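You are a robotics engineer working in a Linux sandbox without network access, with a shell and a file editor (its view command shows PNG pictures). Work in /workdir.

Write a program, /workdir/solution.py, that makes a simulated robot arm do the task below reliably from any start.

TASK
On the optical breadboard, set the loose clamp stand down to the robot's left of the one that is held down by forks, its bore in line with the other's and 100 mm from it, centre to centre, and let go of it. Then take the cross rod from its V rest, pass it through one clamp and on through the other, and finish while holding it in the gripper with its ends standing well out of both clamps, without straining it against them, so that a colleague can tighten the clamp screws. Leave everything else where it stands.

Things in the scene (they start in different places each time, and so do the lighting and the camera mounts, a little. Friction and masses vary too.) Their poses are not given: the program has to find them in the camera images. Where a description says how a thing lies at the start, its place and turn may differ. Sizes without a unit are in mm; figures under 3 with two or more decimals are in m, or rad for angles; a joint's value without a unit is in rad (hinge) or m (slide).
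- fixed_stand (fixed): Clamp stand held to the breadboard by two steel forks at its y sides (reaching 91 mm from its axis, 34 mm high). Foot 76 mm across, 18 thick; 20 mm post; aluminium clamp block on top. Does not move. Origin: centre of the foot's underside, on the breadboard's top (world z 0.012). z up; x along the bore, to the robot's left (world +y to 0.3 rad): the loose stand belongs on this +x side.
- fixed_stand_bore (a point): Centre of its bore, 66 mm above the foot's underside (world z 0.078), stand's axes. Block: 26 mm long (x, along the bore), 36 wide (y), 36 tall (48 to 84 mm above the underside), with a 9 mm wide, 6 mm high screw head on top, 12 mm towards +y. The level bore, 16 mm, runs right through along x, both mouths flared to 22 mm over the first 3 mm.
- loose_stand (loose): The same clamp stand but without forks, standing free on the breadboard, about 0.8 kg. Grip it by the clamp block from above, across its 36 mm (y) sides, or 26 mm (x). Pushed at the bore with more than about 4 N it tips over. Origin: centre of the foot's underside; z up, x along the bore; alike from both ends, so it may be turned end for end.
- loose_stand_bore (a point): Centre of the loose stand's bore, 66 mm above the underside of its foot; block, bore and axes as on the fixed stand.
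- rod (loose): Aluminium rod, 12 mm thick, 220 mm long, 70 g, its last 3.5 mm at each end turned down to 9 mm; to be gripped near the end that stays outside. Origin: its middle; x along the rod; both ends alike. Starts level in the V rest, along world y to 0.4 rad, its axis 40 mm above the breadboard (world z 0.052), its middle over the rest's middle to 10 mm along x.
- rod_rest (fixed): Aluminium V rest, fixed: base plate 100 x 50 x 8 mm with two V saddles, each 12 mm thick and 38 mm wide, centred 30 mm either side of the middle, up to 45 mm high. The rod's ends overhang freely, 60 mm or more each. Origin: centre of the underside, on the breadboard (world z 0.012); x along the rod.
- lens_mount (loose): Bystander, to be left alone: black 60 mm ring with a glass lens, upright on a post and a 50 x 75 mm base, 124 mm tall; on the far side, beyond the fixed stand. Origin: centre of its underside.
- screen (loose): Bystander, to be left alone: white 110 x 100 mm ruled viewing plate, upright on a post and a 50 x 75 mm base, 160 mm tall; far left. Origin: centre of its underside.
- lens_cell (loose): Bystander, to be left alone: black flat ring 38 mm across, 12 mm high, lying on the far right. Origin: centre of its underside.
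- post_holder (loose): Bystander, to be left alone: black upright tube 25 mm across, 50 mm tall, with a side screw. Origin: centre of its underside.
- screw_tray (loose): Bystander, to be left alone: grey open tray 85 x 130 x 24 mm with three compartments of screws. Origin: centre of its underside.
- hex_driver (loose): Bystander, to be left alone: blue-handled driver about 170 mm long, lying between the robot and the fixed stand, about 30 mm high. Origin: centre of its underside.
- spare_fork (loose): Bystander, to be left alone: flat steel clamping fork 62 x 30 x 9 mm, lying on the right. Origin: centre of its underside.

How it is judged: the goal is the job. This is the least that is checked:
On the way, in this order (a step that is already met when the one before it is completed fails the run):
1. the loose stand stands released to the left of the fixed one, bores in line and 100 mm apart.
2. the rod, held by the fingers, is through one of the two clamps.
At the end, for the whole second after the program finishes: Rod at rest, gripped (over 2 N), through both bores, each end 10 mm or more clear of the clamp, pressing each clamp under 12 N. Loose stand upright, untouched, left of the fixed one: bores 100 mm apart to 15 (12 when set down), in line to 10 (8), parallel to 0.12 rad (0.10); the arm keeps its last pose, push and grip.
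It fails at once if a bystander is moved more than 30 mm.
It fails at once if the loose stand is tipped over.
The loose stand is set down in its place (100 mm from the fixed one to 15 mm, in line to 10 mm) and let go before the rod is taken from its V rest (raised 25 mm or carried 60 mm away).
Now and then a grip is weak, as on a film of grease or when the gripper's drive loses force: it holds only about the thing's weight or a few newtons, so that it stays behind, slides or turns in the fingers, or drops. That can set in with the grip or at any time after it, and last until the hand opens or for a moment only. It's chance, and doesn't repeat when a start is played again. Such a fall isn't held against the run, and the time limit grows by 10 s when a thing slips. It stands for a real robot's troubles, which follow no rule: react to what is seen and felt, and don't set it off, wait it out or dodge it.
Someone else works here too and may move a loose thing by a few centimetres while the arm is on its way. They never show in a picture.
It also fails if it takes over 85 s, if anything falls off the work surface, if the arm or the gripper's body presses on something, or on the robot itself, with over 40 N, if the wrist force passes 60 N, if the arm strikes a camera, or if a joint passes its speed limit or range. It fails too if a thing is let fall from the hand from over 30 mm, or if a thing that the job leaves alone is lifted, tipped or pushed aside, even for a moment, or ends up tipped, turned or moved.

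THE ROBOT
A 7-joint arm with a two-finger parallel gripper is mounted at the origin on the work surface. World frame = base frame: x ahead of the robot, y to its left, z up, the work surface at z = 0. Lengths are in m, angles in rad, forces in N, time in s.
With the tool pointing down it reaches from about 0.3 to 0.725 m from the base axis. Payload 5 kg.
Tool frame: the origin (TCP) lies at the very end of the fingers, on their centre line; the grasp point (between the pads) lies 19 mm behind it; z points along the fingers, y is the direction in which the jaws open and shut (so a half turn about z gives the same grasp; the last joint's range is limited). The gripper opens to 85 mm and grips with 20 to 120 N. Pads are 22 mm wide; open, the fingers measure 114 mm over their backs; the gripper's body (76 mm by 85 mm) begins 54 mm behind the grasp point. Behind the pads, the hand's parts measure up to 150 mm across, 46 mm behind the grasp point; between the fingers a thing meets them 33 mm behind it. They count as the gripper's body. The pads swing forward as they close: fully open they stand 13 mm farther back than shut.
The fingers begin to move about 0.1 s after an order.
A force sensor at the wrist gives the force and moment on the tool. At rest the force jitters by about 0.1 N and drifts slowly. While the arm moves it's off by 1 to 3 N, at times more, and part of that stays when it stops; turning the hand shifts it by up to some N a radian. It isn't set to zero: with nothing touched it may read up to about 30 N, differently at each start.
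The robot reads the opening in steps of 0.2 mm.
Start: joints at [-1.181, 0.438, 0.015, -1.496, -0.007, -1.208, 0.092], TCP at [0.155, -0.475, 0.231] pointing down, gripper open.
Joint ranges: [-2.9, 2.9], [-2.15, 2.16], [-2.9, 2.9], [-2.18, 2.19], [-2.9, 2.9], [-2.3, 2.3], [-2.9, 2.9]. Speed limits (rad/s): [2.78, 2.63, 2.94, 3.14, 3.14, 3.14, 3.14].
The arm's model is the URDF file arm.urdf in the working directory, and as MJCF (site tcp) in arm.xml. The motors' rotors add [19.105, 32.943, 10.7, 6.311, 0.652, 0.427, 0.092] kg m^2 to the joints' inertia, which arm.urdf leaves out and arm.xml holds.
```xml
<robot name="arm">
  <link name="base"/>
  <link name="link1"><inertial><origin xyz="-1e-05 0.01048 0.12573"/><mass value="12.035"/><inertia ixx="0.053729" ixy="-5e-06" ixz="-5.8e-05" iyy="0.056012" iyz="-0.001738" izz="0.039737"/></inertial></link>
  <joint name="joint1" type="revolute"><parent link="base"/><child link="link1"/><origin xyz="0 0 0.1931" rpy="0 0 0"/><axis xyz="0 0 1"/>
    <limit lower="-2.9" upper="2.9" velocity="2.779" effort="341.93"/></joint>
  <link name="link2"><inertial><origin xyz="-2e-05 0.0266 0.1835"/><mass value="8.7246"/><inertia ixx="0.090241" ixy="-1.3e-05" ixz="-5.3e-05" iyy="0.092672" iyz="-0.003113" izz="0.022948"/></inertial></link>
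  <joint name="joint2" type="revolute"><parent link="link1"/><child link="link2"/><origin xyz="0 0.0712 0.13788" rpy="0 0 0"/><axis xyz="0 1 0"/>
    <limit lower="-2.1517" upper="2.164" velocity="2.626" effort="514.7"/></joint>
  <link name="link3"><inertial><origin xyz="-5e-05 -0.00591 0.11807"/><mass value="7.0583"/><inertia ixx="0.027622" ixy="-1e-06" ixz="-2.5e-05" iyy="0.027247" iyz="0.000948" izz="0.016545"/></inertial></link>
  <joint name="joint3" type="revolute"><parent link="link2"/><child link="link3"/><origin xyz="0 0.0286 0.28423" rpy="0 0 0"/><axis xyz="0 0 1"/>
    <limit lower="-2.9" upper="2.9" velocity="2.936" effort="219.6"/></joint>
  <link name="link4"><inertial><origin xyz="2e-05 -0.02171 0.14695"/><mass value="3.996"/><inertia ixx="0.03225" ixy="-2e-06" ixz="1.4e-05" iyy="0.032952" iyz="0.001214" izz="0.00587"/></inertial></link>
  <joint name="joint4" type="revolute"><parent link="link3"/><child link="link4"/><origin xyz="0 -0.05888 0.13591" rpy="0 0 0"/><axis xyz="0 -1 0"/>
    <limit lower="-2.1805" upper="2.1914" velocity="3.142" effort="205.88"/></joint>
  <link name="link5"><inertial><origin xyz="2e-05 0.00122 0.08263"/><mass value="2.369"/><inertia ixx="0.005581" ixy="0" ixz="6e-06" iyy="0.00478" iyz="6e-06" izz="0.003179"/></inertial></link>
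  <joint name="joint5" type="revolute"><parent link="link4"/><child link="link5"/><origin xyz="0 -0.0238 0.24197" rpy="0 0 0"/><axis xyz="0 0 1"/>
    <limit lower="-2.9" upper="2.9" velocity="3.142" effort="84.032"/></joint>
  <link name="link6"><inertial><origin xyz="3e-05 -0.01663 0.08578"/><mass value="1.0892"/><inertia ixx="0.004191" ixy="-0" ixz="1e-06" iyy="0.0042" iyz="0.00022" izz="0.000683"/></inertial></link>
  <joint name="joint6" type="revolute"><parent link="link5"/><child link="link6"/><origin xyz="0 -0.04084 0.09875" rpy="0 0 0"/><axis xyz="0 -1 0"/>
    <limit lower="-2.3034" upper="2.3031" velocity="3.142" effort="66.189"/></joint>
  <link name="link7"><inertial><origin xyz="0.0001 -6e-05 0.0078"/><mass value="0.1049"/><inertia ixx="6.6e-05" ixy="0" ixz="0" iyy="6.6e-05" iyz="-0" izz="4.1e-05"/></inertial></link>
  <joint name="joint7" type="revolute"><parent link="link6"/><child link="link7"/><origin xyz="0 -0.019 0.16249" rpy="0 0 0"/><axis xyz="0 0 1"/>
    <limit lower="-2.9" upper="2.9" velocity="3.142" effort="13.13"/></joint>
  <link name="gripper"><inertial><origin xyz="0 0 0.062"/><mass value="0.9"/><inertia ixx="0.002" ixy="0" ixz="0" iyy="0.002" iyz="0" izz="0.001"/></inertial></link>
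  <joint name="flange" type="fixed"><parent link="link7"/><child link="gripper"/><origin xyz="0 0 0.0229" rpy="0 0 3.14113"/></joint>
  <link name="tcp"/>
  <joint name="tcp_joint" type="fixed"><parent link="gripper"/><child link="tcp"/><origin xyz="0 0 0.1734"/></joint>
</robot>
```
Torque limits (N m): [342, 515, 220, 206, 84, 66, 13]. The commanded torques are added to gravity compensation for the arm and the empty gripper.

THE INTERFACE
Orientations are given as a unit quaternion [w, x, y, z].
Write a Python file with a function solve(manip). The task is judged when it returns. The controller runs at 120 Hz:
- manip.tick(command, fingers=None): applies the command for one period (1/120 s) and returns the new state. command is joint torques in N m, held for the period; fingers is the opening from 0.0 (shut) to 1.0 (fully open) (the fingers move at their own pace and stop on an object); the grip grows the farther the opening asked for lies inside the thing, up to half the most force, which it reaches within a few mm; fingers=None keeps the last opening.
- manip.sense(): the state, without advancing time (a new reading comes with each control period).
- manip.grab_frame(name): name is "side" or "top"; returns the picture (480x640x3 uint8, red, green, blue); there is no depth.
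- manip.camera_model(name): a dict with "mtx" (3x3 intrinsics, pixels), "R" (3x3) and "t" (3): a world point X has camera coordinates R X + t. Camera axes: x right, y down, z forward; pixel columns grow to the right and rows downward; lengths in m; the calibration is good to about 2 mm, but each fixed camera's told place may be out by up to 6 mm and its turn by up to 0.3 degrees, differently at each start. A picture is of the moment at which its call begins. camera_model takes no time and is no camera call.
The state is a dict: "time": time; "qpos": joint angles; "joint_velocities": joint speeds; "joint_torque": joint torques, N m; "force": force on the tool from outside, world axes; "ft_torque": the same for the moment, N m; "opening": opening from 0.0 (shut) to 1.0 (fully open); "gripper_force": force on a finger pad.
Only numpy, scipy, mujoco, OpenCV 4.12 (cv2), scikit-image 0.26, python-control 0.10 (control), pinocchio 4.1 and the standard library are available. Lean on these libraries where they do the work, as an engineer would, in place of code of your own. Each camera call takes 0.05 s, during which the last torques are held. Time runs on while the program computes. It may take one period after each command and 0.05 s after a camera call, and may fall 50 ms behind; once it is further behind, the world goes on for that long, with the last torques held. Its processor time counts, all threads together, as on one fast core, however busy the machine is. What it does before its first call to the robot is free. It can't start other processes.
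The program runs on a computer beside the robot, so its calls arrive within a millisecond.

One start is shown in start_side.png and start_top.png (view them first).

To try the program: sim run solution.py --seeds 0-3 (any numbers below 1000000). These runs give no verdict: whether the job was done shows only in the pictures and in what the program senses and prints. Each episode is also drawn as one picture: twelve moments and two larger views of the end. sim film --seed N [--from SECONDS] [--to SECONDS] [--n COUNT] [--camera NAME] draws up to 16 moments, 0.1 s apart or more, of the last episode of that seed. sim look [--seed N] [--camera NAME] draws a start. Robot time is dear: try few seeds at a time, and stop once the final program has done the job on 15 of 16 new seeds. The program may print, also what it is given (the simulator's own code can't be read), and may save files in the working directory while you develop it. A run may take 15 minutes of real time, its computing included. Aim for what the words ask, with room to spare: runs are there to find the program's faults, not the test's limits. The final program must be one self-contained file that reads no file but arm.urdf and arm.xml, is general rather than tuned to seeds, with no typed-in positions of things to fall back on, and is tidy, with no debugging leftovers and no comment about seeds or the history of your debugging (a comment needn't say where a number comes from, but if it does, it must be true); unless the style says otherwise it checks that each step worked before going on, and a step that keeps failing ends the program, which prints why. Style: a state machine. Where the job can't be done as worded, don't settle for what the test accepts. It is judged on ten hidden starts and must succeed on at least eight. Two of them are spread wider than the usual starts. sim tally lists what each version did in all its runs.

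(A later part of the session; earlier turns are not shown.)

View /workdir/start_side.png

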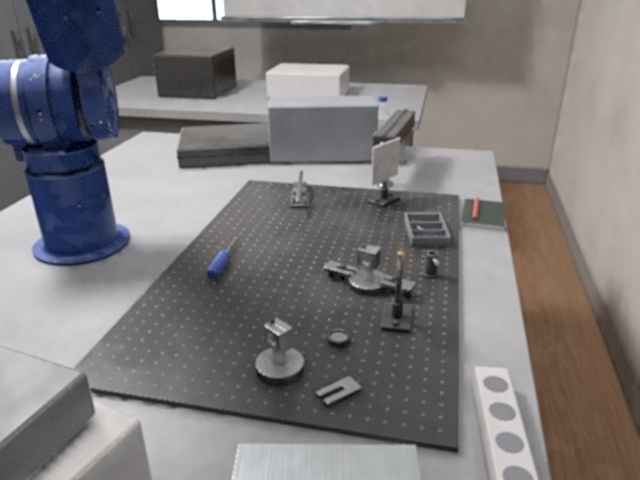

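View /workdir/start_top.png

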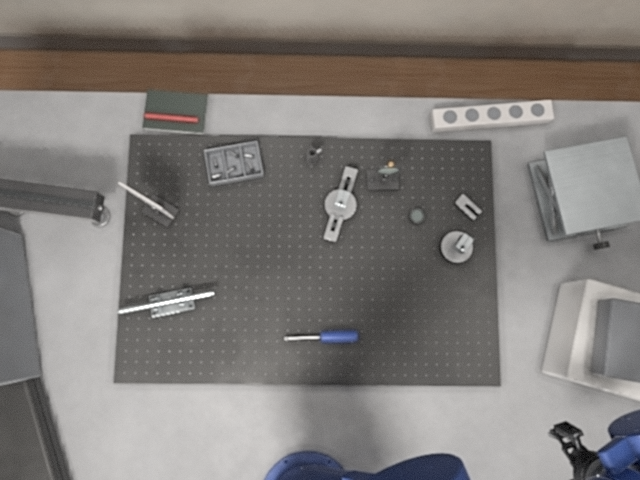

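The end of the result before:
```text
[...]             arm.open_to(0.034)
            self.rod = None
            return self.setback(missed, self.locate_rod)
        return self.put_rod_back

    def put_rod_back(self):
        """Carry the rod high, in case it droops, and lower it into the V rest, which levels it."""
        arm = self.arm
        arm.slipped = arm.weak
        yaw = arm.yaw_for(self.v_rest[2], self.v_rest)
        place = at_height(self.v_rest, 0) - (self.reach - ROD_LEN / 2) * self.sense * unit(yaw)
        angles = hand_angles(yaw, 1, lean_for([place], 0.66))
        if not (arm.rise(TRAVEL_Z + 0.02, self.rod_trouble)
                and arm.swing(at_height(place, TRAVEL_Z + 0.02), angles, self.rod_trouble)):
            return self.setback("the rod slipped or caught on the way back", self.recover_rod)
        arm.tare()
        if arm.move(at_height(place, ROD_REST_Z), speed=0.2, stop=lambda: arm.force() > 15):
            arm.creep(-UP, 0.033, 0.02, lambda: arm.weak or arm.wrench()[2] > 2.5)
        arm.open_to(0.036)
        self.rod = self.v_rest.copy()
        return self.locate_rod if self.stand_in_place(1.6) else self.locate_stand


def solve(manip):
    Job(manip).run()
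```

```bash
cd /workdir && cat solution.py | sed -n 1,620p
```

```bash
cd /workdir && cat solution.py | sed -n 620,1200p
```

```text
"""Stand the loose clamp stand beside the fixed one and pass the cross rod through both.

The top camera finds the parts, the fingers feel for the fixed stand to take out the camera's
placement error, and the wrist sensor guards every approach.  Job is the state machine.
"""
import copy
from collections import Counter, deque

import cv2
import mujoco
import numpy as np
from scipy.spatial.transform import Rotation

cv2.setNumThreads(1)

DT = 1 / 120
UP = np.array([0.0, 0.0, 1.0])

# Sizes of the parts and heights above the work surface (m).
BOARD_Z = 0.012
FOOT_R, FOOT_TOP = 0.038, BOARD_Z + 0.018
FORK_REACH, FORK_HALF, FORK_TOP = 0.092, 0.016, BOARD_Z + 0.028
BLOCK_LEN, BLOCK_WIDTH, BLOCK_TOP = 0.026, 0.036, BOARD_Z + 0.084
BORE_Z = BOARD_Z + 0.066
ROD_LEN, ROD_R, ROD_REST_Z = 0.220, 0.006, 0.052
POST_R, REST_PLATE = 0.010, (0.050, 0.025)
SPACING = 0.100
MAX_OPENING = 0.085

# How things are held and carried (m).
BLOCK_GRIP_Z = BOARD_Z + 0.051      # TCP when the fingers are round a clamp block
HOVER_Z = 0.115                     # TCP clear of the clamp screws
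APPROACH_Z = 0.145                  # TCP clear of the lens mount
TRAVEL_Z = 0.200                    # TCP clear of everything on the breadboard
ROD_TAIL = 0.018                    # rod left behind the middle of the pads
ROD_DEPTH = 0.009                   # rod axis behind the finger tips
ROD_CARRY_Z = 0.127                 # rod axis
BORE_PLAY = 0.002                   # between rod and bore, all round

# Stations of the rod's tip along the bore line, from the middle of the fixed stand (m).
BEFORE_CLAMPS = -0.028
LOOSE_EXIT = SPACING + BLOCK_LEN / 2
THROUGH_CLAMPS = LOOSE_EXIT + 0.042

# Successive steps (across, up) that take the tip round a bore's mouth where it catches (m).
NUDGES = (0.0, 0.0015), (-0.0015, -0.0015), (0.003, 0.0), (-0.0015, -0.0015)


class GiveUp(Exception):
    """The job cannot be carried on."""


def unit(angle):
    return np.array([np.cos(angle), np.sin(angle), 0.0])


def rot_z(angle):
    c, s = np.cos(angle), np.sin(angle)
    return np.array([[c, -s, 0.0], [s, c, 0.0], [0.0, 0.0, 1.0]])


def radius(point):
    return np.hypot(point[0], point[1])


def bearing(point):
    return np.arctan2(point[1], point[0])


def at_height(point, z):
    return np.array([point[0], point[1], z])


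def wrap_half(angle):
    """The angle reduced to a quarter turn either way, for things alike from both ends."""
    return (angle + np.pi / 2) % np.pi - np.pi / 2


def box_distance(points, pose, half):
    """Distance in plan from points to a rectangle at a pose (x, y, yaw)."""
    local = (points[..., :2] - pose[:2]) @ rot_z(pose[2])[:2, :2]
    return np.linalg.norm((np.abs(local) - half).clip(0), axis=-1)


def knee(x, y):
    """The x at which y turns from level to rising, by least squares."""
    knees = np.arange(x[0], x[-2], 0.00005)
    return knees[np.argmax([np.corrcoef((x - k).clip(0), y)[0, 1] for k in knees])]


def deadband(value, width):
    return value - np.clip(value, -width, width)


# ---------------------------------------------------------------------------------- vision

class View:
    """One picture with its camera.  Poses on the breadboard are (x, y, yaw)."""

    def __init__(self, rgb, model, shift):
        # Strong blue counts as dark: neither the driver's handle nor the arm passes for metal.
        red, green, blue = cv2.split(rgb)
        grey = (red + green + blue) / 3 - np.maximum(blue - red - 20, 0)
        self.grey = np.log(np.maximum(grey, 10) + 10)
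        rot = np.array(model["R"])
        self.matrix = np.array(model["mtx"]) @ np.c_[rot, model["t"] - rot @ shift]

    def changes_since(self, earlier):
        """A view in which whatever has not changed is blank."""
        changes = copy.copy(self)
        changes.grey = self.grey - earlier.grey
        return changes

    def project(self, points):
        p = np.asarray(points) @ self.matrix[:, :3].T + self.matrix[:, 3]
        return p[..., :2] / p[..., 2:]

    def sample(self, points):
        """Log brightness at a 2-D array of world points."""
        return cv2.remap(self.grey, self.project(points).astype(np.float32), None,
                         cv2.INTER_CUBIC, borderMode=cv2.BORDER_REPLICATE)

    def plan(self, centre, half, z, yaw=0.0):
        """The level plane at z as a map of 2 mm cells, rows along yaw, and the matrix that
        turns (column, row, 1) into a world point."""
        rows, cols = 0.002 * unit(yaw), 0.002 * unit(yaw + np.pi / 2)
        n, m = int(half[0] / 0.002), int(half[1] / 0.002)
        to_world = np.c_[cols, rows, at_height(centre, z) - n * rows - m * cols]
        image = cv2.warpPerspective(self.grey, self.matrix @ np.r_[to_world, [[0, 0, 1]]],
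                                    (2 * m + 1, 2 * n + 1), borderMode=cv2.BORDER_REPLICATE,
                                    flags=cv2.INTER_LINEAR | cv2.WARP_INVERSE_MAP)
        return image, to_world

    def step_down(self, points, normals, gap, scale):
        """How clearly (-1 to 1) the picture darkens across each point along its normal."""
        return np.tanh((self.sample(points - gap * normals)
                        - self.sample(points + gap * normals)) / scale)

    def edges(self, points, normals, reach):
        """Offset and contrast of the strongest bright-to-dark edge along each normal."""
        s = np.arange(-reach - 0.001, reach + 0.00101, 0.00025)
        profile = np.exp(self.sample(points[:, None] + s[:, None] * normals[:, None]))
        fall = profile[:, :-8] - profile[:, 8:]
        best, peak = fall.argmax(axis=1), fall.max(axis=1)
        near = np.abs(np.arange(fall.shape[1]) - best[:, None]) <= 10
        weight = (np.maximum(fall - 0.6 * peak[:, None], 0) + 1e-9) * near
        inside = (best > 0) & (best < fall.shape[1] - 1)
        return weight @ s[4:-4] / weight.sum(axis=1), inside * peak / profile.mean(axis=1)


def to_cells(points, to_world):
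    """(column, row) of world points in a plan."""
    return (points[..., :2] - to_world[:2, 2]) @ np.linalg.inv(to_world[:2, :2]).T


def box_outline(half_x, half_y, xs, ys, z):
    """Points and outward normals: at ys on a box's x faces and at xs on its y faces."""
    rows = [(s * half_x, y, z, s, 0, 0) for s in (-1, 1) for y in ys]
    rows += [(x, s * half_y, z, 0, s, 0) for s in (-1, 1) for x in xs]
    return np.hsplit(np.array(rows, float), 2)


def mirrored(low, high, count):
    return np.r_[np.linspace(-high, -low, count), np.linspace(low, high, count)]


CIRCLE = np.array([unit(a) for a in np.linspace(0, 2 * np.pi, 60, endpoint=False)])
FOOT_OUTLINE = FOOT_R * CIRCLE + FOOT_TOP * UP, CIRCLE
FORK_OUTLINE = box_outline(FORK_HALF, FORK_REACH, np.linspace(-0.01, 0.01, 7),
                           mirrored(0.044, 0.086, 15), FORK_TOP)
BLOCK_OUTLINE = box_outline(BLOCK_LEN / 2, BLOCK_WIDTH / 2, np.linspace(-0.010, 0.010, 8),
                            np.linspace(-0.015, 0.015, 11), BLOCK_TOP)


def fit_outline(view, outline, pose):
    """Refine a pose so that the outline lies on the picture's edges.
    Returns the pose and the share of the outline that was found."""
    pose = np.array(pose, float)
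    for reach in (0.006, 0.004, 0.004):
        points, normals = (part @ rot_z(pose[2]).T for part in outline)
        offset, contrast = view.edges(points + at_height(pose, 0), normals, reach)
        # Unknowns: x, y, yaw, and a swelling of the outline that absorbs glare and shading.
        design = np.c_[normals[:, :2], np.cross(points, normals)[:, 2], np.ones(len(points))]
        weight = trust = np.clip(contrast / 0.15, 0, 1) ** 2
        for _ in range(5):
            normal = design.T @ (weight[:, None] * design) + np.diag([1e-2, 1e-2, 1e-6, 1e-1])
            change = np.linalg.solve(normal, design.T @ (weight * offset))
            residual = offset - design @ change
            weight = trust / (1 + (residual / 0.0005) ** 2)
        pose += change[:3]
    return pose, np.mean((np.abs(residual) < 0.0012) & (contrast > 0.06))


def turned(points, yaws):
    """The points turned by each of the yaws."""
    return points @ np.array([rot_z(yaw).T for yaw in yaws])


def find_feet(view, centre, half):
    """Centres of the bright discs of a stand's size, the clearest first."""
    image, to_world = view.plan(centre, half, FOOT_TOP)
    gx, gy = cv2.Sobel(image, -1, 1, 0) / 8, cv2.Sobel(image, -1, 0, 1) / 8
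    size = np.hypot(gx, gy) + 0.03
    x, y = np.meshgrid(*[np.arange(-22, 23) * 0.002] * 2)
    r = np.hypot(x, y) + 1e-9
    ring = np.exp(-0.5 * ((r - FOOT_R) / 0.0015) ** 2)
    ring /= ring.sum() * r
    score = -cv2.filter2D(gx / size, -1, ring * x) - cv2.filter2D(gy / size, -1, ring * y)
    feet = []
    while score.max() > 0.4:
        cell = cv2.minMaxLoc(score)[3]
        feet.append(to_world @ [*cell, 1])
        cv2.circle(score, cell, 30, -1, -1)
    return feet


def find_fixed_stand(view, centre, half):
    """Pose of the stand that has a fork on each side, or None."""
    yaws = np.pi / 2 + np.arange(-0.8, 0.8, 0.02)
    points, normals = (turned(part, yaws) for part in FORK_OUTLINE)
    for foot in find_feet(view, centre, half):
        score = view.step_down(points + at_height(foot, 0), normals, 0.003, 0.15).mean(axis=1)
        if score.max() > 0.55:
            pose, found = fit_outline(view, FORK_OUTLINE, [*foot[:2], yaws[score.argmax()]])
            if found > 0.6:
                return pose
    return None


def find_loose_stand(view, centre, half, fixed):
    """Pose of the other stand, or None.  Its dark screw head and block edges give the yaw."""
    yaws = np.arange(0, 2 * np.pi, 0.02)
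    head = np.array([0, 0.012, BLOCK_TOP + 0.004])
    points, normals = (turned(part, yaws) for part in BLOCK_OUTLINE)
    for foot in find_feet(view, centre, half):
        if np.linalg.norm(foot[:2] - fixed[:2]) < 0.05:
            continue
        pose, found = fit_outline(view, FOOT_OUTLINE, [*foot[:2], 0])
        origin = at_height(pose, 0)
        rim, core = (view.sample(turned(head + r * CIRCLE[::5], yaws) + origin).mean(axis=1)
                     for r in (0.0055, 0.0012))
        dark = rim - core
        if found > 0.55 and dark.max() > 0.15:
            edge = view.step_down(points + origin, normals, 0.0015, 0.1).mean(axis=1)
            pose[2] = yaws[np.argmax(dark / dark.max() + 2 * edge)]
            return pose
    return None


def rod_end_score(view, ends, outward):
    """How much each point looks like the end of a bright rod pointing outward."""
    across = np.cross(UP, outward)
    along = np.arange(0.001, 0.009, 0.001)[:, None] * outward

    def ridge(points):
        sides = [view.sample(points + s * 0.010 * across) for s in (-1, 1)]
        core = np.max([view.sample(points + s * 0.002 * across) for s in (-1, 0, 1)], axis=0)
        return (np.exp(core - (sides[0] + sides[1]) / 2) - 1).mean(axis=1)

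    inner, outer = ridge(ends[:, None] - along), ridge(ends[:, None] + along)
    return (inner - outer) / max(inner.max(), 0.4)


def rod_scores(image):
    """How much each cell of a plan looks like the middle of a rod that runs along the rows:
    a thin bright line at both ends, bright between them (rod or V rest), nothing beyond."""
    image = cv2.blur(image, (3, 3))

    def ridge(half_width, length):
        flanks = np.maximum(np.roll(image, half_width, 1), np.roll(image, -half_width, 1))
        return cv2.blur(np.clip(5 * (image - flanks), -0.3, 1), (1, length))

    thin = ridge(5, 25)
    ends = np.roll(thin, 41, 0), np.roll(thin, -41, 0)
    beyond = np.maximum(np.roll(thin, 70, 0), np.roll(thin, -70, 0)).clip(0)
    return (0.15 * np.maximum(*ends) + 0.55 * np.minimum(*ends) + 0.3 * ridge(16, 55)
            - 0.3 * beyond)


def find_rod(view, centre, half, z, yaws, least_score=0.5):
    """Pose of the rod, level with its axis at height z and its middle in the area, or None."""
    best, pose = least_score, None
    for yaw in yaws:
        c, s = abs(np.cos(yaw)), abs(np.sin(yaw))
        size = c * half[0] + s * half[1] + 0.17, s * half[0] + c * half[1] + 0.04
        image, to_world = view.plan(centre, size, z, yaw)
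        corners = centre[:2] + np.array(half) * [(-1, -1), (-1, 1), (1, 1), (1, -1)]
        area = cv2.fillConvexPoly(np.zeros(image.shape, np.uint8),
                                  np.int32(to_cells(corners, to_world)), 1)
        _, top, _, cell = cv2.minMaxLoc(rod_scores(image), area)
        if top > best:
            best, pose = top, np.r_[(to_world @ [*cell, 1])[:2], yaw]
    if pose is None:
        return None
    flanks = box_outline(0, ROD_R - 0.001, mirrored(0.058, 0.100, 16), [], z)
    slide = np.arange(-0.03, 0.03, 0.0005)[:, None]
    for _ in range(2):
        pose, found = fit_outline(view, flanks, pose)
        axis = unit(pose[2])
        middles = at_height(pose, z) + slide * axis
        score = sum(rod_end_score(view, middles + s * ROD_LEN / 2 * axis, s * axis)
                    for s in (-1, 1))
        pose[:2] = middles[score.argmax(), :2]
    return pose if found > 0.35 else None


def likeness(before, after, point, half):
    """Correlation of the fine detail round a world point in two pictures from one camera."""
    centre = tuple(before.project(point))
    patches = [cv2.getRectSubPix(view.grey, (2 * half[0] + 1, 2 * half[1] + 1), centre)
               for view in (before, after)]
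    a, b = (cv2.GaussianBlur(p, (0, 0), 0.8) - cv2.GaussianBlur(p, (0, 0), 2.5) for p in patches)
    return np.corrcoef(a.ravel(), b.ravel())[0, 1]


class Clutter:
    """How far each place on the breadboard is from the nearest outline in a picture."""

    def __init__(self, view, centre, half):
        image, self.to_world = view.plan(centre, half, BOARD_Z + 0.01)
        contrast = cv2.morphologyEx(cv2.medianBlur(image, 5), cv2.MORPH_GRADIENT, np.ones((4, 4)))
        self.room = 0.002 * cv2.distanceTransform(np.uint8(contrast < 0.16), cv2.DIST_L2, 3)

    def clearance(self, points):
        """Clearance at a 2-D array of world points; zero outside the map."""
        cells = to_cells(points, self.to_world).astype(np.float32)
        return cv2.remap(self.room, cells, None, cv2.INTER_LINEAR)


# ------------------------------------------------------------------------------------- arm

class Arm:
    """Computed-torque servo with friction compensation.  A hand pose is (x, y, z, yaw, roll,
    pitch) of the TCP; with roll and pitch zero the tool points straight down."""

    BANDWIDTH = 55.0
    COULOMB = np.array([18.0, 39.0, 20.0, 12.2, 4.3, 5.0, 0.85])
    VISCOUS = np.array([22.0, 37.0, 15.0, 9.0, 1.5, 1.3, 0.38])
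    TOP_SPEED = 0.72 * np.array([2.78, 2.63, 2.94, 3.14, 3.14, 3.14, 3.14])
    MOVED = [0, 1, 3, 4, 5, 6]      # joint 3 stays put, which keeps the elbow up
    WRIST_TURN = 2.4                # the part of the last joint's range that is planned with
    FIRM_GRIP = 48.0                # a sound grip puts about 60 N on a pad

    def __init__(self, manip):
        self.model = mujoco.MjModel.from_xml_path("arm.xml")
        self.model.opt.gravity[:] = 0
        self.data = mujoco.MjData(self.model)
        self.manip = manip
        self.state = manip.sense()
        self.q, self.qd = self.state["qpos"].copy(), np.zeros(7)
        self.friction = self.COULOMB.copy()
        self.gap = MAX_OPENING
        self.weight = 0.0           # of the thing carried
        self.slipped = False        # the grip has been weak since the fingers closed
        self.readings = deque([np.r_[self.state["force"], self.state["ft_torque"]]], maxlen=20)
        self.zero = self.readings[0]
        position, rot, _ = self.kinematics(self.q)
        self.pose = np.r_[position, Rotation.from_matrix(rot * [1, -1, -1]).as_euler("ZXY")]

    # Kinematics

    def kinematics(self, q):
        self.data.qpos[:] = q
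        mujoco.mj_kinematics(self.model, self.data)
        mujoco.mj_comPos(self.model, self.data)
        jac = np.zeros((6, 7))
        mujoco.mj_jacSite(self.model, self.data, jac[:3], jac[3:], 0)
        return self.data.site_xpos[0].copy(), self.data.site_xmat[0].reshape(3, 3).copy(), jac

    @staticmethod
    def rotation(pose):
        return Rotation.from_euler("ZXY", pose[3:]).as_matrix() * [1, -1, -1]

    def inverse(self, pose, near, iterations):
        q, goal = np.array(near), self.rotation(pose)
        for _ in range(iterations):
            position, rot, jac = self.kinematics(q)
            error = np.r_[pose[:3] - position, 0.5 * np.cross(rot.T, goal.T).sum(axis=0)]
            jac = jac[:, self.MOVED]
            q[self.MOVED] += np.linalg.solve(jac.T @ jac + 1e-6 * np.eye(6), jac.T @ error)
        return q

    def joints_for(self, pose, near):
        """Joint angles for a pose: close to the given ones, in range, elbow and wrist bent."""
        q = self.inverse(pose, near, 2)
        low, high = self.model.jnt_range.T
        if np.any((q < low + 0.01) | (q > high - 0.01)) or max(q[3], q[5]) > -0.12:
            raise GiveUp(f"the pose {np.round(pose, 3)} is out of reach")
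        return q

    def wrist_twist(self, position, angles):
        """How far from the middle of its range the last joint would stand at a pose."""
        guess = [bearing(position), 0.7, self.q[2], -1.4, 0.0, -1.0, bearing(position) - angles[0]]
        return abs(self.inverse(np.r_[position, angles], guess, 6)[6])

    def yaw_for(self, yaw, position):
        """A hand yaw, or its half turn, that the wrist reaches there with the least turning."""
        options = [y for y in yaw + np.pi * np.arange(-4, 5)
                   if abs(y - bearing(position)) < self.WRIST_TURN]
        return min(options, key=lambda y: abs(y - self.pose[3]))

    def hides(self, eye, points, turn=0.0):
        """Whether the arm, swung by turn and taken as spheres, hides a point from a camera."""
        tcp = self.kinematics(self.q + turn * np.eye(7)[0])[0]
        chain = np.c_[np.r_[self.data.xpos[2:8], [tcp]], [0.12, 0.11, 0.1, 0.07, 0.07, 0.07, 0.05]]
        spheres = [np.linspace(a, b, 7) for a, b in zip(chain, chain[1:])]
        for link, offset, size in ((4, 0.11, 0.1), (6, 0.08, 0.06)):      # motor housings
            sideways = self.data.xmat[link].reshape(3, 3)[:, 1]
            spheres.append([np.r_[self.data.xpos[link] + offset * sideways, size]])
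        spheres = np.vstack(spheres)
        rays = np.array(points) - eye
        rays /= np.linalg.norm(rays, axis=1, keepdims=True)
        miss = np.linalg.norm(np.cross(spheres[:, None, :3] - eye, rays), axis=2)
        return bool(np.any(miss < spheres[:, 3:]))

    # Servo

    def step(self, pose):
        """Follow the pose for one control period."""
        q = self.joints_for(pose, self.q)
        qd = (q - self.q) / DT
        qdd = (qd - self.qd) / DT
        speed = self.state["joint_velocities"]
        error, w = self.q - self.state["qpos"], self.BANDWIDTH
        self.data.qpos[:], self.data.qvel[:] = self.state["qpos"], qd
        mujoco.mj_forward(self.model, self.data)
        torque = np.zeros(7)
        mujoco.mj_mulM(self.model, self.data, torque,
                       qdd + w * w * error + 1.6 * w * ((qd + self.qd) / 2 - speed))
        # The friction level is learnt from the lag; a joint at rest needs more to break away.
        learnt = 3 * DT * w * w * self.model.dof_armature * error * np.tanh(qd / 0.01)
        self.friction = np.clip(self.friction + learnt, 0.6 * self.COULOMB, 1.5 * self.COULOMB)
        level = self.friction * (0.95 + 0.25 * np.exp(-(speed / 0.004) ** 2))
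        torque += level * np.tanh((qd + 10 * error) / 0.001) + self.VISCOUS * qd
        self.q, self.qd, self.pose = q, qd, np.array(pose)
        self.send(torque + self.data.qfrc_bias)

    def send(self, torque):
        payload = self.weight * self.kinematics(self.q)[2][2]
        self.state = self.manip.tick(torque + payload, self.gap / MAX_OPENING)
        self.readings.append(np.r_[self.state["force"], self.state["ft_torque"]])
        self.slipped |= self.weak

    def hold(self, seconds):
        for _ in range(round(seconds / DT)):
            self.step(self.pose)

    def rest(self):
        """Leave the arm to its joint friction, so that it stands while the program computes."""
        self.hold(0.05)
        self.send(np.zeros(7))

    # Senses

    @property
    def position(self):
        return self.kinematics(self.state["qpos"])[0]

    @property
    def opening(self):
        return self.state["opening"] * MAX_OPENING

    @property
    def weak(self):
        return self.state["gripper_force"] < self.FIRM_GRIP

    def holds(self, width):
        return -0.004 < self.opening - width < 0.002

    def wrench(self, samples=3):
        """Force and moment since the last tare, world axes: the median of the latest readings."""
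        return np.median(list(self.readings)[-samples:], axis=0) - self.zero

    def force(self, samples=3):
        return np.linalg.norm(self.wrench(samples)[:3])

    def settled_wrench(self):
        self.hold(0.25)
        return self.wrench(20)

    def tare(self):
        self.zero = self.zero + self.settled_wrench()

    # Moves.  Each returns False (creep: the place) when its stop condition cuts it short.

    def brake(self, change):
        """Come to a stop from the given change of pose per period."""
        steps = int(max(np.linalg.norm(change[:3]) / 4, np.abs(change[3:]).max() / 15) / DT ** 2)
        for i in range(steps, -1, -1):
            self.step(self.pose + change * i / (steps + 1))

    def follow(self, path, speed, stop=None):
        """Run smoothly along path(0..1), within the hand's speed and the joints' limits."""
        poses = np.array([path(u) for u in np.linspace(0, 1, 17)])
        joints = [self.q]
        for pose in poses[1:]:
            joints.append(self.joints_for(pose, joints[-1]))
        turn = 16 * np.abs(np.diff(joints, axis=0)).max(axis=0)
        length = np.linalg.norm(np.diff(poses[:, :3], axis=0), axis=1).sum()
        # A minimum-jerk move peaks at 1.875 d/T in speed and 5.8 d/T^2 in acceleration.
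        seconds = max(1.875 * length / speed, 1.875 * np.max(turn / self.TOP_SPEED),
                      np.sqrt(5.8 * length / 1.8), np.sqrt(5.8 * turn.max() / 7.0), 0.15)
        steps = int(np.ceil(seconds / DT))
        for i in range(1, steps + 1):
            u, before = i / steps, self.pose
            self.step(path(u ** 3 * (10 - 15 * u + 6 * u * u)))
            if stop is not None and stop():
                self.brake(self.pose - before)
                return False
        return True

    def move(self, position, angles=None, speed=0.5, stop=None):
        """Move in a straight line."""
        start = self.pose
        change = np.r_[position, start[3:] if angles is None else angles] - start
        return self.follow(lambda u: start + u * change, speed, stop)

    def swing(self, position, angles, stop=None):
        """Move round the base, so that a long move keeps its distance from it."""
        start, end = (np.r_[radius(p), bearing(p), p[2:]]
                      for p in (self.pose, np.r_[position, angles]))

        def path(u):
            p = start + u * (end - start)
            return np.r_[p[0] * unit(p[1])[:2], p[2:]]

        return self.follow(path, 0.7, stop)

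    def rise(self, z, stop=None):
        """Go up to z at least; at long reach the hand draws in once it is above the clamps."""
        if self.pose[2] > z - 0.001:
            return True
        if z <= HOVER_Z or radius(self.pose) < 0.68:
            return self.move(at_height(self.pose, z), stop=stop)
        return (self.rise(HOVER_Z, stop)
                and self.move(at_height(0.68 * unit(bearing(self.pose)), z), stop=stop))

    def creep(self, direction, distance, speed, stop):
        """Advance steadily.  Returns the TCP where the stop condition was met, else None."""
        velocity, ramp = 0.0, 0.3 * DT
        while distance > 1e-5:
            stoppable = np.sqrt(ramp ** 2 / 4 + 2 * ramp * distance / DT) - ramp / 2
            velocity = min(speed, velocity + ramp, stoppable)
            distance -= velocity * DT
            change = np.r_[velocity * DT * direction, 0, 0, 0]
            self.step(self.pose + change)
            if stop():
                found, back = self.position, self.pose[:3] - 2 * change[:3]
                self.brake(change)
                self.move(back)
                return found
        return None

    # Fingers

    def open_to(self, gap):
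        self.gap, self.weight = gap, 0.0
        self.hold(0.18 + abs(gap - self.opening) / 0.13)

    def grip(self, width):
        """Close on a thing, gently at the last, the hand giving way.  True if it is held."""
        self.tare()
        self.gap = min(self.gap, width + 0.008)
        self.hold(max(self.opening - self.gap, 0) / 0.13)
        velocity = np.zeros(3)
        for _ in range(round(0.8 / DT)):
            self.gap = max(self.gap - 0.03 * DT, width - 0.008)
            velocity += 0.3 * (0.0004 * deadband(self.wrench(1)[:3], 2.0) - velocity)
            self.step(self.pose + np.r_[velocity * DT, 0, 0, 0])
        self.slipped = self.weak
        return self.holds(width)


# ------------------------------------------------------------------------------------- job

def hand_angles(heading, sense, lean, pitch=0.0):
    """Hand angles for a rod with that heading, pointing along (sense +1) or against the tool's x.
    The hand is rolled about the rod, with its top towards the base for a negative lean."""
    yaw = heading - (sense < 0) * np.pi
    return np.array([yaw, np.sign(np.sin(yaw)) * lean, sense * pitch])


def lean_for(places, upright_to):
    """The lean that keeps the wrist within reach, and bent, with the hand at each of the places."""
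    near, far = min(map(radius, places)), max(map(radius, places))
    if near < 0.385:
        return min((0.385 - near) / 0.33, 0.35)
    return -np.clip((far - upright_to) / 0.25, 0.0, min((near - 0.385) / 0.6, 0.45))


class Job:
    """The state machine.  Each state is a method that returns the next state, None at the end.

    survey > touch_fixed_stand > locate_stand > grip_stand > carry_stand > set_stand_down >
    locate_stand > locate_rod > grip_rod > carry_rod > gauge_rod > push_rod > check_result.
    slide_stand_in is for tight places and nudge_rod for a rod that catches; the other states
    get the rod back into a sound grip after a slip.
    """

    WORKSPACE = (0.5, 0.0), (0.3, 0.52)     # centre and half sizes of the area searched
    TRIES = 4

    def __init__(self, manip):
        self.manip = manip
        self.arm = Arm(manip)
        self.shift = np.zeros(3)            # takes out the error in the top camera's place
        self.setbacks = Counter()
        self.fixed = self.stand = self.rod = self.v_rest = None
        self.first_view = self.clutter = self.side_before = None
        # The rod in the hand: its direction along the tool's x (+1 or -1), how far its tip
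        # is from the pads, and the hand's pitch and extra yaw that make up for its sag and skew.
        self.sense, self.reach, self.pitch, self.skew = 1, ROD_LEN - ROD_TAIL, 0.0, 0.0
        self.nudges = []

    def run(self):
        state = self.survey
        try:
            while state is not None:
                print(f"{self.arm.state['time']:5.1f} s  {state.__name__}")
                state = state()
```

```text
                state = state()
            print("Done: the rod is held through both clamps.")
        except GiveUp as reason:
            print(f"Stopped in {state.__name__}: {reason}.")
        self.arm.send(np.zeros(7))

    def setback(self, why, state):
        """Go on with the given state unless the same trouble keeps coming back."""
        self.setbacks[why] += 1
        if self.setbacks[why] >= self.TRIES:
            raise GiveUp(f"{why}, {self.TRIES} times")
        print(f"         {why}")
        return state

    # Geometry

    @property
    def along(self):
        return unit(self.fixed[2])

    @property
    def across(self):
        return unit(self.fixed[2] + np.pi / 2)

    def on_bore(self, station, z=BORE_Z):
        """The point of the bore line that far to the left of the fixed stand."""
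        return at_height(self.fixed, z) + station * self.along

    @property
    def tip_station(self):
        return (self.arm.pose[:3] - self.on_bore(0)) @ self.along + self.reach

    @property
    def lean(self):
        """For the whole way along the bore line; it starts early, to clear the lens mount."""
        return lean_for([self.on_bore(station) for station in np.linspace(-0.23, -0.04, 5)], 0.58)

    def rod_hand(self, tip, turn=0.0):
        """TCP position and hand angles that hold the rod along the bores, its tip at a point."""
        heading = self.fixed[2] + turn
        angles = hand_angles(heading + self.skew, self.sense, self.lean, self.pitch)
        tool_z = self.arm.rotation(np.r_[tip, angles])[:, 2]
        return tip - self.reach * unit(heading) + ROD_DEPTH * tool_z, angles

    def aim(self, across, up):
        """From now on turn the hand so that the rod's tip lies that much farther across and up."""
        self.pitch -= up / (self.reach * np.cos(self.lean))
        self.skew += (across + up * np.tan(self.lean)) / self.reach

    def stand_in_place(self, slack):
        offset = at_height(self.stand, BORE_Z) - self.on_bore(SPACING)
        errors = offset @ self.along, offset @ self.across, wrap_half(self.stand[2] - self.fixed[2])
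        return np.all(np.abs(errors) < slack * np.array([0.005, 0.0015, 0.08]))

    def in_v_rest(self, rod):
        along, across, _ = at_height(rod - self.v_rest, 0) @ rot_z(self.v_rest[2])
        return (abs(along) < 0.03 and abs(across) < 0.003
                and abs(wrap_half(rod[2] - self.v_rest[2])) < 0.03)

    def clearance(self, points):
        """Room round a 2-D array of points: the surveyed clutter and the two stands' feet."""
        feet = [np.linalg.norm(points[..., :2] - stand[:2], axis=-1) - FOOT_R
                for stand in (self.fixed, self.stand)]
        return np.min([self.clutter.clearance(points - self.shift), *feet], axis=0)

    def room_for_stand(self, points):
        """For the loose stand at the points: the gap between its foot and the fixtures, and the
        distance from its axis to the rod in the V rest."""
        fixtures = np.min([box_distance(points, self.fixed, (0, 0)) - FOOT_R,
                           box_distance(points, self.fixed, (FORK_HALF, FORK_REACH)),
                           box_distance(points, self.v_rest, REST_PLATE)], axis=0)
        rod = box_distance(points, self.v_rest, (ROD_LEN / 2 - 0.003, 0)) - ROD_R
        return fixtures - FOOT_R, rod

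    def way_under_rod(self):
        """Where to lower the loose stand so that it can slide in under the overhanging rod."""
        goal = self.on_bore(SPACING)
        moves = np.vstack([CIRCLE * length for length in np.arange(0.01, 0.11, 0.005)])
        foot, rod = self.room_for_stand(goal + np.linspace(moves, 0, 20, axis=1))
        tightest = np.min([foot, rod - POST_R], axis=0).clip(None, 0.008)
        score = (3 * tightest.mean(axis=1) + 3 * tightest.min(axis=1)
                 + np.minimum(rod[:, 0] - FOOT_R, 0.008) - 0.05 * np.linalg.norm(moves, axis=1)
                 + 0.2 * np.minimum(self.clutter.clearance(goal + moves[None] - self.shift)[0],
                                    FOOT_R + 0.005))
        return goal + moves[score.argmax()]

    # Looking

    def look(self, camera, frames=1):
        self.arm.rest()
        rgb = np.mean([self.manip.grab_frame(camera) for _ in range(frames)], 0, np.float32)
        shift = self.shift if camera == "top" else np.zeros(3)
        return View(rgb, self.manip.camera_model(camera), shift)

    def hidden(self, points, margin, turn=0.0):
        """Whether the arm hides from the top camera anything within the margin of the points."""
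        model = self.manip.camera_model("top")
        rings = np.vstack([point + margin * CIRCLE[::10] for point in points])
        return self.arm.hides(-np.array(model["R"]).T @ model["t"], rings, turn)

    def swing_aside(self, to_bearing):
        arm = self.arm
        place = np.clip(radius(arm.pose), 0.40, 0.52) * unit(to_bearing)
        arm.rise(TRAVEL_Z)
        arm.swing(at_height(place, TRAVEL_Z), [arm.pose[3] + to_bearing - bearing(arm.pose), 0, 0])

    def look_for(self, finder, points, margin):
        """Swing just far enough aside to look at the points where a thing should be; if it is
        not there, far enough to search everywhere."""
        arm = self.arm
        if points:
            arm.rise(TRAVEL_Z)
            arm.rest()
            turns = sorted([0.0, *(np.linspace(-1.3, 1.3, 27) - bearing(arm.pose))], key=abs)
            turn = next((t for t in turns if not self.hidden(points, margin, t)), 0.0)
            if turn:
                self.swing_aside(bearing(arm.pose) + turn)
            pose = finder(self.look("top", 2), False)
            if pose is not None:
                return pose
        self.swing_aside(np.copysign(1.3, arm.pose[1]))
        return finder(self.look("top", 2), True)

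    # States: finding things

    def survey(self):
        view = self.first_view = self.look("top", 3)
        self.clutter = Clutter(view, *self.WORKSPACE)
        self.fixed = find_fixed_stand(view, *self.WORKSPACE)
        if self.fixed is not None:
            self.stand = find_loose_stand(view, *self.WORKSPACE, self.fixed)
        self.rod = find_rod(view, *self.WORKSPACE, ROD_REST_Z,
                            np.pi / 2 + np.arange(-0.8, 0.81, 0.04), 0.75)
        for name, pose in (("fixed stand", self.fixed), ("loose stand", self.stand),
                           ("rod", self.rod)):
            if pose is None:
                self.swing_aside(-np.copysign(1.3, self.arm.pose[1]))
                return self.setback(f"the {name} is not to be seen", self.survey)
        self.v_rest = self.rod.copy()
        foot_room, rod_room = self.room_for_stand(self.on_bore(SPACING))
        if foot_room < -0.01 or rod_room < POST_R:
            raise GiveUp("the V rest or its rod takes up the place meant for the loose stand")
        return self.touch_fixed_stand

    def feel_block(self, axis, width, fine):
        """Middle of the fixed block along an axis, felt with the pads, which stand round it."""
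        arm = self.arm

        def touch(direction, speed):
            return arm.creep(direction, arm.opening - width + 0.002, speed,
                             lambda: arm.state["gripper_force"] > 1 or arm.force(1) > 7)

        start = arm.pose[:3]
        arm.tare()
        found = touch(axis, 0.025)
        if found is None:
            return None
        middle = start + ((found - start) @ axis - (arm.opening - width) / 2) * axis
        if fine:
            arm.move(middle)
            arm.open_to(width + 0.005)
            sides = [touch(s * axis, 0.008) for s in (1, -1)]
            if (any(side is None for side in sides)
                    or abs((sides[0] - sides[1]) @ axis - (arm.opening - width)) > 0.001):
                return None
            middle += ((np.mean(sides, axis=0) - middle) @ axis) * axis
        return middle

    def touch_fixed_stand(self):
        """Feel where the fixed stand really is, and correct the camera by the difference."""
        arm, centre = self.arm, at_height(self.fixed, BLOCK_GRIP_Z)
        arm.rise(HOVER_Z)
        for axis, width, fine in ((self.along, BLOCK_LEN, False), (self.across, BLOCK_WIDTH, True)):
            arm.gap = width + 0.042
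            arm.swing(at_height(centre, HOVER_Z if fine else APPROACH_Z),
                      [arm.yaw_for(bearing(axis) + np.pi / 2, centre), 0, 0])
            arm.tare()
            if not arm.move(centre, speed=0.15, stop=lambda: arm.force() > 8):
                return self.setback("the fingers met the fixed stand", self.touch_fixed_stand)
            centre = self.feel_block(axis, width, fine)
            if centre is None:
                return self.setback("the fixed stand was not felt", self.touch_fixed_stand)
            arm.gap = width + 0.02
            arm.move(centre)
            arm.rise(HOVER_Z)
        self.shift[:2] = centre[:2] - self.fixed[:2]
        for pose in (self.fixed, self.stand, self.rod, self.v_rest):
            pose[:2] += self.shift[:2]
        return self.locate_stand

    # States: the loose stand

    def locate_stand(self):
        """Find the loose stand; go on to the rod if it stands in its place."""
        def finder(view, everywhere):
            area = self.WORKSPACE if everywhere else (self.stand, (0.12, 0.12))
            return find_loose_stand(view, *area, self.fixed)

        stand = self.look_for(finder, [at_height(self.stand, FOOT_TOP)], 0.055)
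        if stand is None:
            return self.setback("the loose stand is not to be seen", self.locate_stand)
        self.stand = stand
        if self.stand_in_place(1.0):
            return self.locate_rod
        self.side_before = self.look("side")
        if np.linalg.norm(stand[:2] - self.on_bore(SPACING)[:2]) < 0.02:
            return self.setback("the loose stand is not quite in its place", self.grip_stand)
        return self.grip_stand

    def grip_stand(self):
        arm, above, moved = self.arm, BLOCK_TOP + 0.005, "the loose stand seems to have moved"
        arm.gap = 0.075
        arm.swing(at_height(self.stand, APPROACH_Z), [arm.yaw_for(self.stand[2], self.stand), 0, 0])
        arm.move(at_height(self.stand, above))
        # The arm now hides the stand from above, but its foot still shows from the side.
        # After two alarms the picture is distrusted, and only the force guards the fingers.
        foot = at_height(self.stand, FOOT_TOP - 0.005)
        if (self.setbacks[moved] < 2
                and likeness(self.side_before, self.look("side"), foot, (24, 10)) < 0.85):
            return self.setback(moved, self.locate_stand)
        arm.tare()
        if arm.creep(-UP, above - BLOCK_GRIP_Z, 0.025, lambda: arm.force(1) > 5) is not None:
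            return self.setback("the fingers met the loose stand", self.locate_stand)
        if not arm.grip(BLOCK_WIDTH):
            arm.open_to(0.075)
            return self.setback("the loose stand was not gripped", self.locate_stand)
        arm.move(arm.pose[:3] + 0.008 * UP, speed=0.05)
        weight = -arm.settled_wrench()[2]
        if weight < 4.5 or arm.slipped:
            return self.setback("the grip on the loose stand is weak", self.set_stand_down)
        arm.weight = weight
        return self.carry_stand

    def carry_stand(self):
        """Carry the stand over the low things, or over the fixed stand if that is in the way."""
        arm, goal = self.arm, self.on_bore(SPACING)
        if np.linalg.norm(arm.pose[:2] - goal[:2]) < 0.02:
            return self.slide_stand_in
        overhung = self.room_for_stand(goal)[1] < FOOT_R + 0.004
        if overhung:
            goal = self.way_under_rod()
        way = np.linspace(arm.pose[:2], goal[:2], 50)
        crosses = np.linalg.norm(way - self.fixed[:2], axis=1).min() < 0.075
        z = BLOCK_GRIP_Z + (0.110 if crosses else 0.070)

        def lost():
            return not arm.holds(BLOCK_WIDTH) or np.linalg.norm(arm.wrench()[:2]) > 15

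        if not arm.move(at_height(arm.pose, z), stop=lambda: arm.slipped):
            return self.setback("the grip on the loose stand is weak", self.set_stand_down)
        if not arm.move(at_height(goal, z), [arm.yaw_for(self.fixed[2], goal), 0, 0], stop=lost):
            return self.setback("the loose stand slipped on the way", self.set_stand_down)
        return self.slide_stand_in if overhung else self.set_stand_down

    def lower_stand(self, lift):
        """Lower the stand to that height over the breadboard, or until its weight is taken off
        the hand.  The move is slow for as far as the stand could have slid in the fingers, and
        a contact felt at one speed is confirmed at the next."""
        arm = self.arm

        def landed():
            return arm.wrench(1)[2] > 5 or not arm.holds(BLOCK_WIDTH)

        arm.tare()
        for z, speed in ((0.036, 0.12), (0.003, 0.025), (lift, 0.008)):
            arm.creep(-UP, arm.pose[2] - BLOCK_GRIP_Z - z, speed, landed)

    def slide_stand_in(self):
        """Move the stand the last bit of the way just clear of the breadboard."""
        arm, goal = self.arm, self.on_bore(SPACING)
        self.lower_stand(0.003)
        if not arm.move(at_height(goal, arm.pose[2]), [arm.yaw_for(self.fixed[2], goal), 0, 0],
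                        0.04, lambda: arm.force() > 5 or not arm.holds(BLOCK_WIDTH)):
            return self.setback("the loose stand was held up", self.set_stand_down)
        return self.set_stand_down

    def set_stand_down(self):
        if self.arm.holds(BLOCK_WIDTH):
            self.lower_stand(-0.003)
        self.arm.open_to(0.07)
        self.stand[:2] = self.arm.pose[:2]
        return self.locate_stand

    # States: the rod

    def locate_rod(self):
        def finder(view, everywhere):
            rod = find_rod(view, self.v_rest, (0.04, 0.04), ROD_REST_Z, [self.v_rest[2]])
            if rod is not None and self.in_v_rest(rod):
                return rod
            if everywhere:
                return find_rod(view.changes_since(self.first_view), *self.WORKSPACE,
                                BOARD_Z + ROD_R, np.arange(0, np.pi, 0.04))
            return None

        line = [] if self.rod is None else [at_height(self.rod, ROD_REST_Z) + s * unit(self.rod[2])
                                            for s in np.linspace(-0.11, 0.11, 5)]
        self.rod = self.look_for(finder, line, 0.025)
        if self.rod is None:
            return self.setback("the rod is not to be seen", self.locate_rod)
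        return self.grip_rod if self.in_v_rest(self.rod) else self.pick_up_stray_rod

    def rod_trouble(self):
        return self.arm.slipped or self.arm.force() > 14

    def rod_sits_firmly(self):
        """Press the gripped rod lightly into its V rest: in a poor grip it just seesaws."""
        arm = self.arm
        felt = arm.creep(-UP, 0.003, 0.006, lambda: arm.slipped or arm.wrench()[2] > 3)
        return felt is not None and not arm.slipped

    def choose_sense(self, end, heading, lean):
        """The half turn of the hand that keeps the wrist in range from the V rest to the clamps."""
        arm = self.arm
        stops = [(end, heading, lean),
                 *((self.on_bore(station), self.fixed[2], self.lean) for station in (-0.23, -0.04))]
        twist = {s: max(arm.wrist_twist(place, hand_angles(h, s, roll)) for place, h, roll in stops)
                 for s in (1, -1)}
        usable = [s for s in twist if twist[s] < Arm.WRIST_TURN] or [min(twist, key=twist.get)]
        return min(usable, key=lambda s: abs(hand_angles(heading, s, 0)[0] - arm.pose[3]))

    def grip_rod(self):
        """Grip the right-hand end; if a stand crowds that end, grip the other, draw the rod away
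        from the stand, and leave it to the carry to turn the rod round."""
        arm, heading = self.arm, self.rod[2]
        self.reach, self.pitch, self.skew = ROD_LEN - ROD_TAIL, 0.0, 0.0
        middle, offset = at_height(self.rod, ROD_REST_Z), (ROD_LEN / 2 - ROD_TAIL) * unit(heading)
        end = middle - offset
        crowded = min(radius(end - self.on_bore(s)) for s in (0, SPACING)) < 0.06
        if crowded:
            end, heading = middle + offset, heading + np.pi
        lean = lean_for([end], 0.68)
        arm.rest()
        self.sense = self.choose_sense(end, heading, lean)
        angles = hand_angles(heading, self.sense, lean)
        target = end + ROD_DEPTH * arm.rotation(np.r_[end, angles])[:, 2]
        arm.gap = 0.036
        arm.swing(at_height(target, APPROACH_Z), angles)
        arm.tare()
        if not arm.move(target, speed=0.18, stop=lambda: arm.force() > 6):
            return self.setback("the fingers met something at the rod", self.locate_rod)
        if not (arm.grip(2 * ROD_R) and self.rod_sits_firmly()):
            arm.open_to(0.036)
            return self.setback("the rod was not gripped firmly", self.locate_rod)
        clear = target + 0.001 * UP - crowded * 0.03 * unit(heading)
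        if not (arm.move(clear, speed=0.1, stop=self.rod_trouble)
                and arm.move(at_height(clear, ROD_CARRY_Z - ROD_DEPTH), speed=0.2,
                             stop=self.rod_trouble)):
            if arm.holds(2 * ROD_R):
                for point in (clear, target):
                    arm.move(point, speed=0.1, stop=lambda: arm.force() > 15)
            arm.open_to(0.036)
            return self.setback("the rod slipped as it was lifted", self.locate_rod)
        return self.carry_rod

    def carry_rod(self):
        """Bring the rod's tip over the fixed block, beside its screw."""
        tip = self.on_bore(0, ROD_CARRY_Z) - 0.004 * self.across
        if not (self.arm.rise(ROD_CARRY_Z - ROD_DEPTH, self.rod_trouble)
                and self.arm.move(*self.rod_hand(tip), stop=self.rod_trouble)):
            return self.setback("the rod slipped or caught on the way", self.recover_rod)
        return self.gauge_rod

    def lead_tip(self, *points):
        """Take the rod's tip through the points; False on a slip or a knock."""
        return all(self.arm.move(*self.rod_hand(point), speed=0.18, stop=self.rod_trouble)
                   for point in points)

    def feel_with_tip(self, direction, gap, speed):
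        """Move the rod's tip onto a face that should be gap away.  Returns by how much too soon
        it touched, or None.  The rod is springy in the pads, so the touch is put where the
        moment began to rise."""
        arm, axis, record = self.arm, np.cross(direction, self.along), []
        arm.tare()
        start = arm.position

        def bent():
            record.append(((arm.position - start) @ direction, arm.wrench(1)[3:] @ axis))
            return arm.slipped or arm.wrench(3)[3:] @ axis > 0.12

        if arm.creep(direction, gap + 0.009, speed, bent) is None or arm.slipped:
            return None
        if len(record) < 20:
            return gap
        arm.rest()
        return gap - knee(*np.array(record[-60:]).T)

    def gauge_rod(self):
        """See that the loose stand is still in place, then touch the fixed block's top and side
        with the rod's tip to learn exactly where that tip is, and line it up with the bores."""
        lost = "the rod slipped or is not where it should be"
        if not self.hidden([at_height(self.stand, FOOT_TOP)], 0.055):
            stand = find_loose_stand(self.look("top"), self.stand, (0.12, 0.12), self.fixed)
            self.stand = self.stand if stand is None else stand
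        if not self.stand_in_place(1.6):
            return self.setback("the loose stand has left its place", self.put_rod_back)
        sag = self.feel_with_tip(-UP, ROD_CARRY_Z - BLOCK_TOP - ROD_R, 0.02)
        if sag is None:
            return self.setback(lost, self.recover_rod)
        if abs(sag) > 0.008:
            return self.setback("the rod is askew in the fingers", self.put_rod_back)
        self.aim(0.0, sag)
        gap, above = 0.006, self.on_bore(0, BLOCK_TOP + ROD_R + 0.01)
        aside = (BLOCK_WIDTH / 2 + ROD_R + gap) * self.across
        if not self.lead_tip(above - 0.004 * self.across, above + aside, self.on_bore(0) + aside):
            return self.setback(lost, self.recover_rod)
        skew = self.feel_with_tip(-self.across, gap, 0.012)
        if skew is None or abs(skew) > 0.005:
            return self.setback(lost, self.recover_rod)
        self.aim(skew, 0.0)
        before = self.on_bore(BEFORE_CLAMPS)
        if not self.lead_tip(self.on_bore(0) + aside, before + aside, before):
            return self.setback(lost, self.recover_rod)
        self.arm.tare()
        self.nudges = list(NUDGES)
        return self.setback(lost, self.recover_rod) if self.arm.slipped else self.push_rod

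    def push_rod(self):
        """Thread the rod through both clamps, slowly at their mouths.  The loose stand slides at
        little more than 1 N, which shows in the moment more clearly than in the force."""
        arm = self.arm

        def trouble():
            return (arm.slipped or arm.force(1) > 12 or arm.force(7) > 4
                    or np.linalg.norm(arm.wrench(9)[3:]) > 0.15)

        for station, speed in ((-0.002, 0.02), (SPACING - 0.022, 0.06),
                               (SPACING - 0.002, 0.02), (THROUGH_CLAMPS, 0.05)):
            if arm.creep(self.along, station - self.tip_station, speed, trouble) is not None:
                if not arm.slipped:
                    return self.nudge_rod
                in_both = self.tip_station > SPACING - 0.004
                return self.setback("the grip on the rod is weak",
                                    self.regrip_in_clamps if in_both else self.withdraw_rod)
        return self.check_result

    def nudge_rod(self):
        """The rod has caught: back off and try with the tip a little to one side."""
        if not self.nudges:
            return self.setback("the rod is blocked", self.withdraw_rod)
        back = self.on_bore(self.tip_station - 0.005)
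        self.arm.move(*self.rod_hand(back), speed=0.04)
        self.aim(*self.nudges.pop(0))
        self.arm.move(*self.rod_hand(back), speed=0.04)
        self.arm.hold(0.1)
        return self.push_rod

    def felt_in_loose_clamp(self):
        """Swivel the rod a little about the fixed clamp: the loose one must stop it."""
        arm, home, station = self.arm, self.arm.pose, self.tip_station

        def pose(turn):
            tip = self.on_bore(0) + station * unit(self.fixed[2] + turn)
            return np.concatenate(self.rod_hand(tip, turn))

        arm.tare()
        free = arm.follow(lambda u: home + pose(0.06 * u) - pose(0), 0.0035,
                          lambda: abs(arm.wrench(5)[5]) > 0.08)
        arm.move(home[:3], home[3:], speed=0.01)
        return not free

    def seen_standing_out(self):
        """Whether the top camera shows the rod's end well out of the loose clamp."""
        if self.hidden([self.on_bore(THROUGH_CLAMPS)], 0.01):
            return False
        stations = THROUGH_CLAMPS + np.arange(-0.015, 0.02, 0.0005)
        score = rod_end_score(self.look("top", 2), self.on_bore(stations[:, None]), self.along)
        if score.max() < 0.35:
            return False
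        out = stations[score.argmax()] - LOOSE_EXIT
        print(f"         the rod is seen to stand {1000 * out:.0f} mm out of the loose clamp")
        return True

    def check_result(self):
        """Check the strain and the grip, and see the rod's end stand out of the loose clamp;
        where the camera cannot show that end, feel for the clamp."""
        arm = self.arm
        strain = np.linalg.norm(arm.settled_wrench()[:3])
        through = self.seen_standing_out() or self.felt_in_loose_clamp()
        if arm.slipped:
            return self.setback("the grip on the rod is weak", self.regrip_in_clamps)
        if not through or strain > 5:
            return self.setback("the rod does not lie freely in both clamps", self.withdraw_rod)
        print(f"         the force on the rod reads {strain:.1f} N")
        return None

    # States: recovering the rod

    def regrip_in_clamps(self):
        """Let both clamps hold the rod while the fingers grip it afresh."""
        arm, tip = self.arm, self.on_bore(self.tip_station)
        arm.open_to(0.02)
        self.pitch = self.skew = 0.0
        arm.move(*self.rod_hand(tip - BORE_PLAY * UP), speed=0.1)
        if not arm.grip(2 * ROD_R):
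            return self.setback("the rod was not gripped", self.regrip_in_clamps)
        arm.move(*self.rod_hand(tip), speed=0.02)
        arm.tare()
        return self.push_rod

    def withdraw_rod(self):
        arm = self.arm
        if arm.holds(2 * ROD_R):
            if arm.creep(-self.along, self.tip_station - BEFORE_CLAMPS, 0.06,
                         lambda: arm.force(7) > 10) is not None:
                raise GiveUp("the rod is stuck in a clamp")
        if arm.weak:
            return self.recover_rod
        arm.slipped = False
        return self.put_rod_back if self.setbacks["the rod is blocked"] > 1 else self.carry_rod

    def recover_rod(self):
        """The rod goes back to the V rest to be gripped afresh.  Unless the grip was felt to
        come back after a slip, it is not trusted to carry the rod, which is first laid down."""
        arm = self.arm
        arm.hold(0.2)
        if not arm.holds(2 * ROD_R):
            arm.open_to(0.036)
            self.rod = None
            return self.locate_rod
        return self.put_rod_back if arm.slipped and not arm.weak else self.lay_rod_down

    def free_place_for_rod(self):
        """Where to draw the hand, the rod's tip trailing, for both to be over bare breadboard."""
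        hand, forward = self.arm.pose[:3], self.sense * unit(self.arm.pose[3])
        back, aside = (grid.reshape(-1, 1) for grid in
                       np.meshgrid(np.arange(0, 0.32, 0.01), np.arange(-0.15, 0.151, 0.01)))
        moves = aside * np.cross(UP, forward) - back * forward
        places = hand + moves
        rod = places[:, None] + np.linspace(0, self.reach, 22)[:, None] * forward
        room = np.minimum(self.clearance(rod).min(axis=1),
                          self.clearance(places[:, None])[:, 0] - 0.02)
        trail = hand + 0.85 * self.reach * forward + np.linspace(0, moves, 30, axis=1)
        dragged_over = (self.clearance(trail) < 0.008).mean(axis=1) * np.linalg.norm(moves, axis=1)
        score = np.minimum(room, 0.018) - 0.02 * back[:, 0] - 0.05 * np.abs(aside[:, 0])
        score -= 0.1 * dragged_over + (np.abs(np.hypot(*places.T[:2]) - 0.53) > 0.16)
        return places[score.argmax()]

    def lay_rod_down(self):
        arm = self.arm
        arm.rest()
        place = self.free_place_for_rod()
        arm.tare()
        arm.rise(BORE_Z - ROD_DEPTH, lambda: arm.force() > 8)
        arm.move(at_height(place, arm.pose[2]), [arm.pose[3], 0, 0], 0.2, lambda: arm.force() > 8)
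        arm.tare()
        for z, speed in ((0.07, 0.08), (BOARD_Z + 0.002, 0.03)):
            arm.creep(-UP, arm.pose[2] - z, speed, lambda: arm.force(1) > 10)
        arm.open_to(0.022)
        arm.hold(0.3)
        self.rod = None
        return self.locate_rod

    def pick_up_stray_rod(self):
        """Grip a rod that lies outside the V rest, towards the end that has more room."""
        arm, missed = self.arm, "the stray rod was not gripped"
        ends = at_height(self.rod, 0) + np.outer([-0.075, 0.075], unit(self.rod[2]))
        cost = (np.abs(np.hypot(*ends.T[:2]) - 0.53) > 0.18) - self.clearance(ends[None])[0]
        end = ends[np.argsort(cost)[self.setbacks[missed] % 2]]
        yaw = arm.yaw_for(self.rod[2], end)
        self.sense = np.sign((at_height(self.rod, 0) - end) @ unit(yaw))
        self.reach = ROD_LEN / 2 + 0.075
        arm.gap = 0.034
        arm.swing(at_height(end, APPROACH_Z), [yaw, 0, 0])
        arm.tare()
        room = self.clearance(end[None, None])[0, 0]
        arm.move(at_height(end, BOARD_Z + 0.025 if room > 0.03 else BLOCK_TOP + 0.01),
                 speed=0.2, stop=lambda: arm.force() > 6)
        arm.creep(-UP, arm.pose[2], 0.02, lambda: arm.force(1) > 4)
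        arm.move(arm.pose[:3] + 0.0015 * UP)
        if not arm.grip(2 * ROD_R):
            arm.open_to(0.034)
            self.rod = None
            return self.setback(missed, self.locate_rod)
        return self.put_rod_back

    def put_rod_back(self):
        """Carry the rod high, in case it droops, and lower it into the V rest, which levels it."""
        arm = self.arm
        arm.slipped = arm.weak
        yaw = arm.yaw_for(self.v_rest[2], self.v_rest)
```

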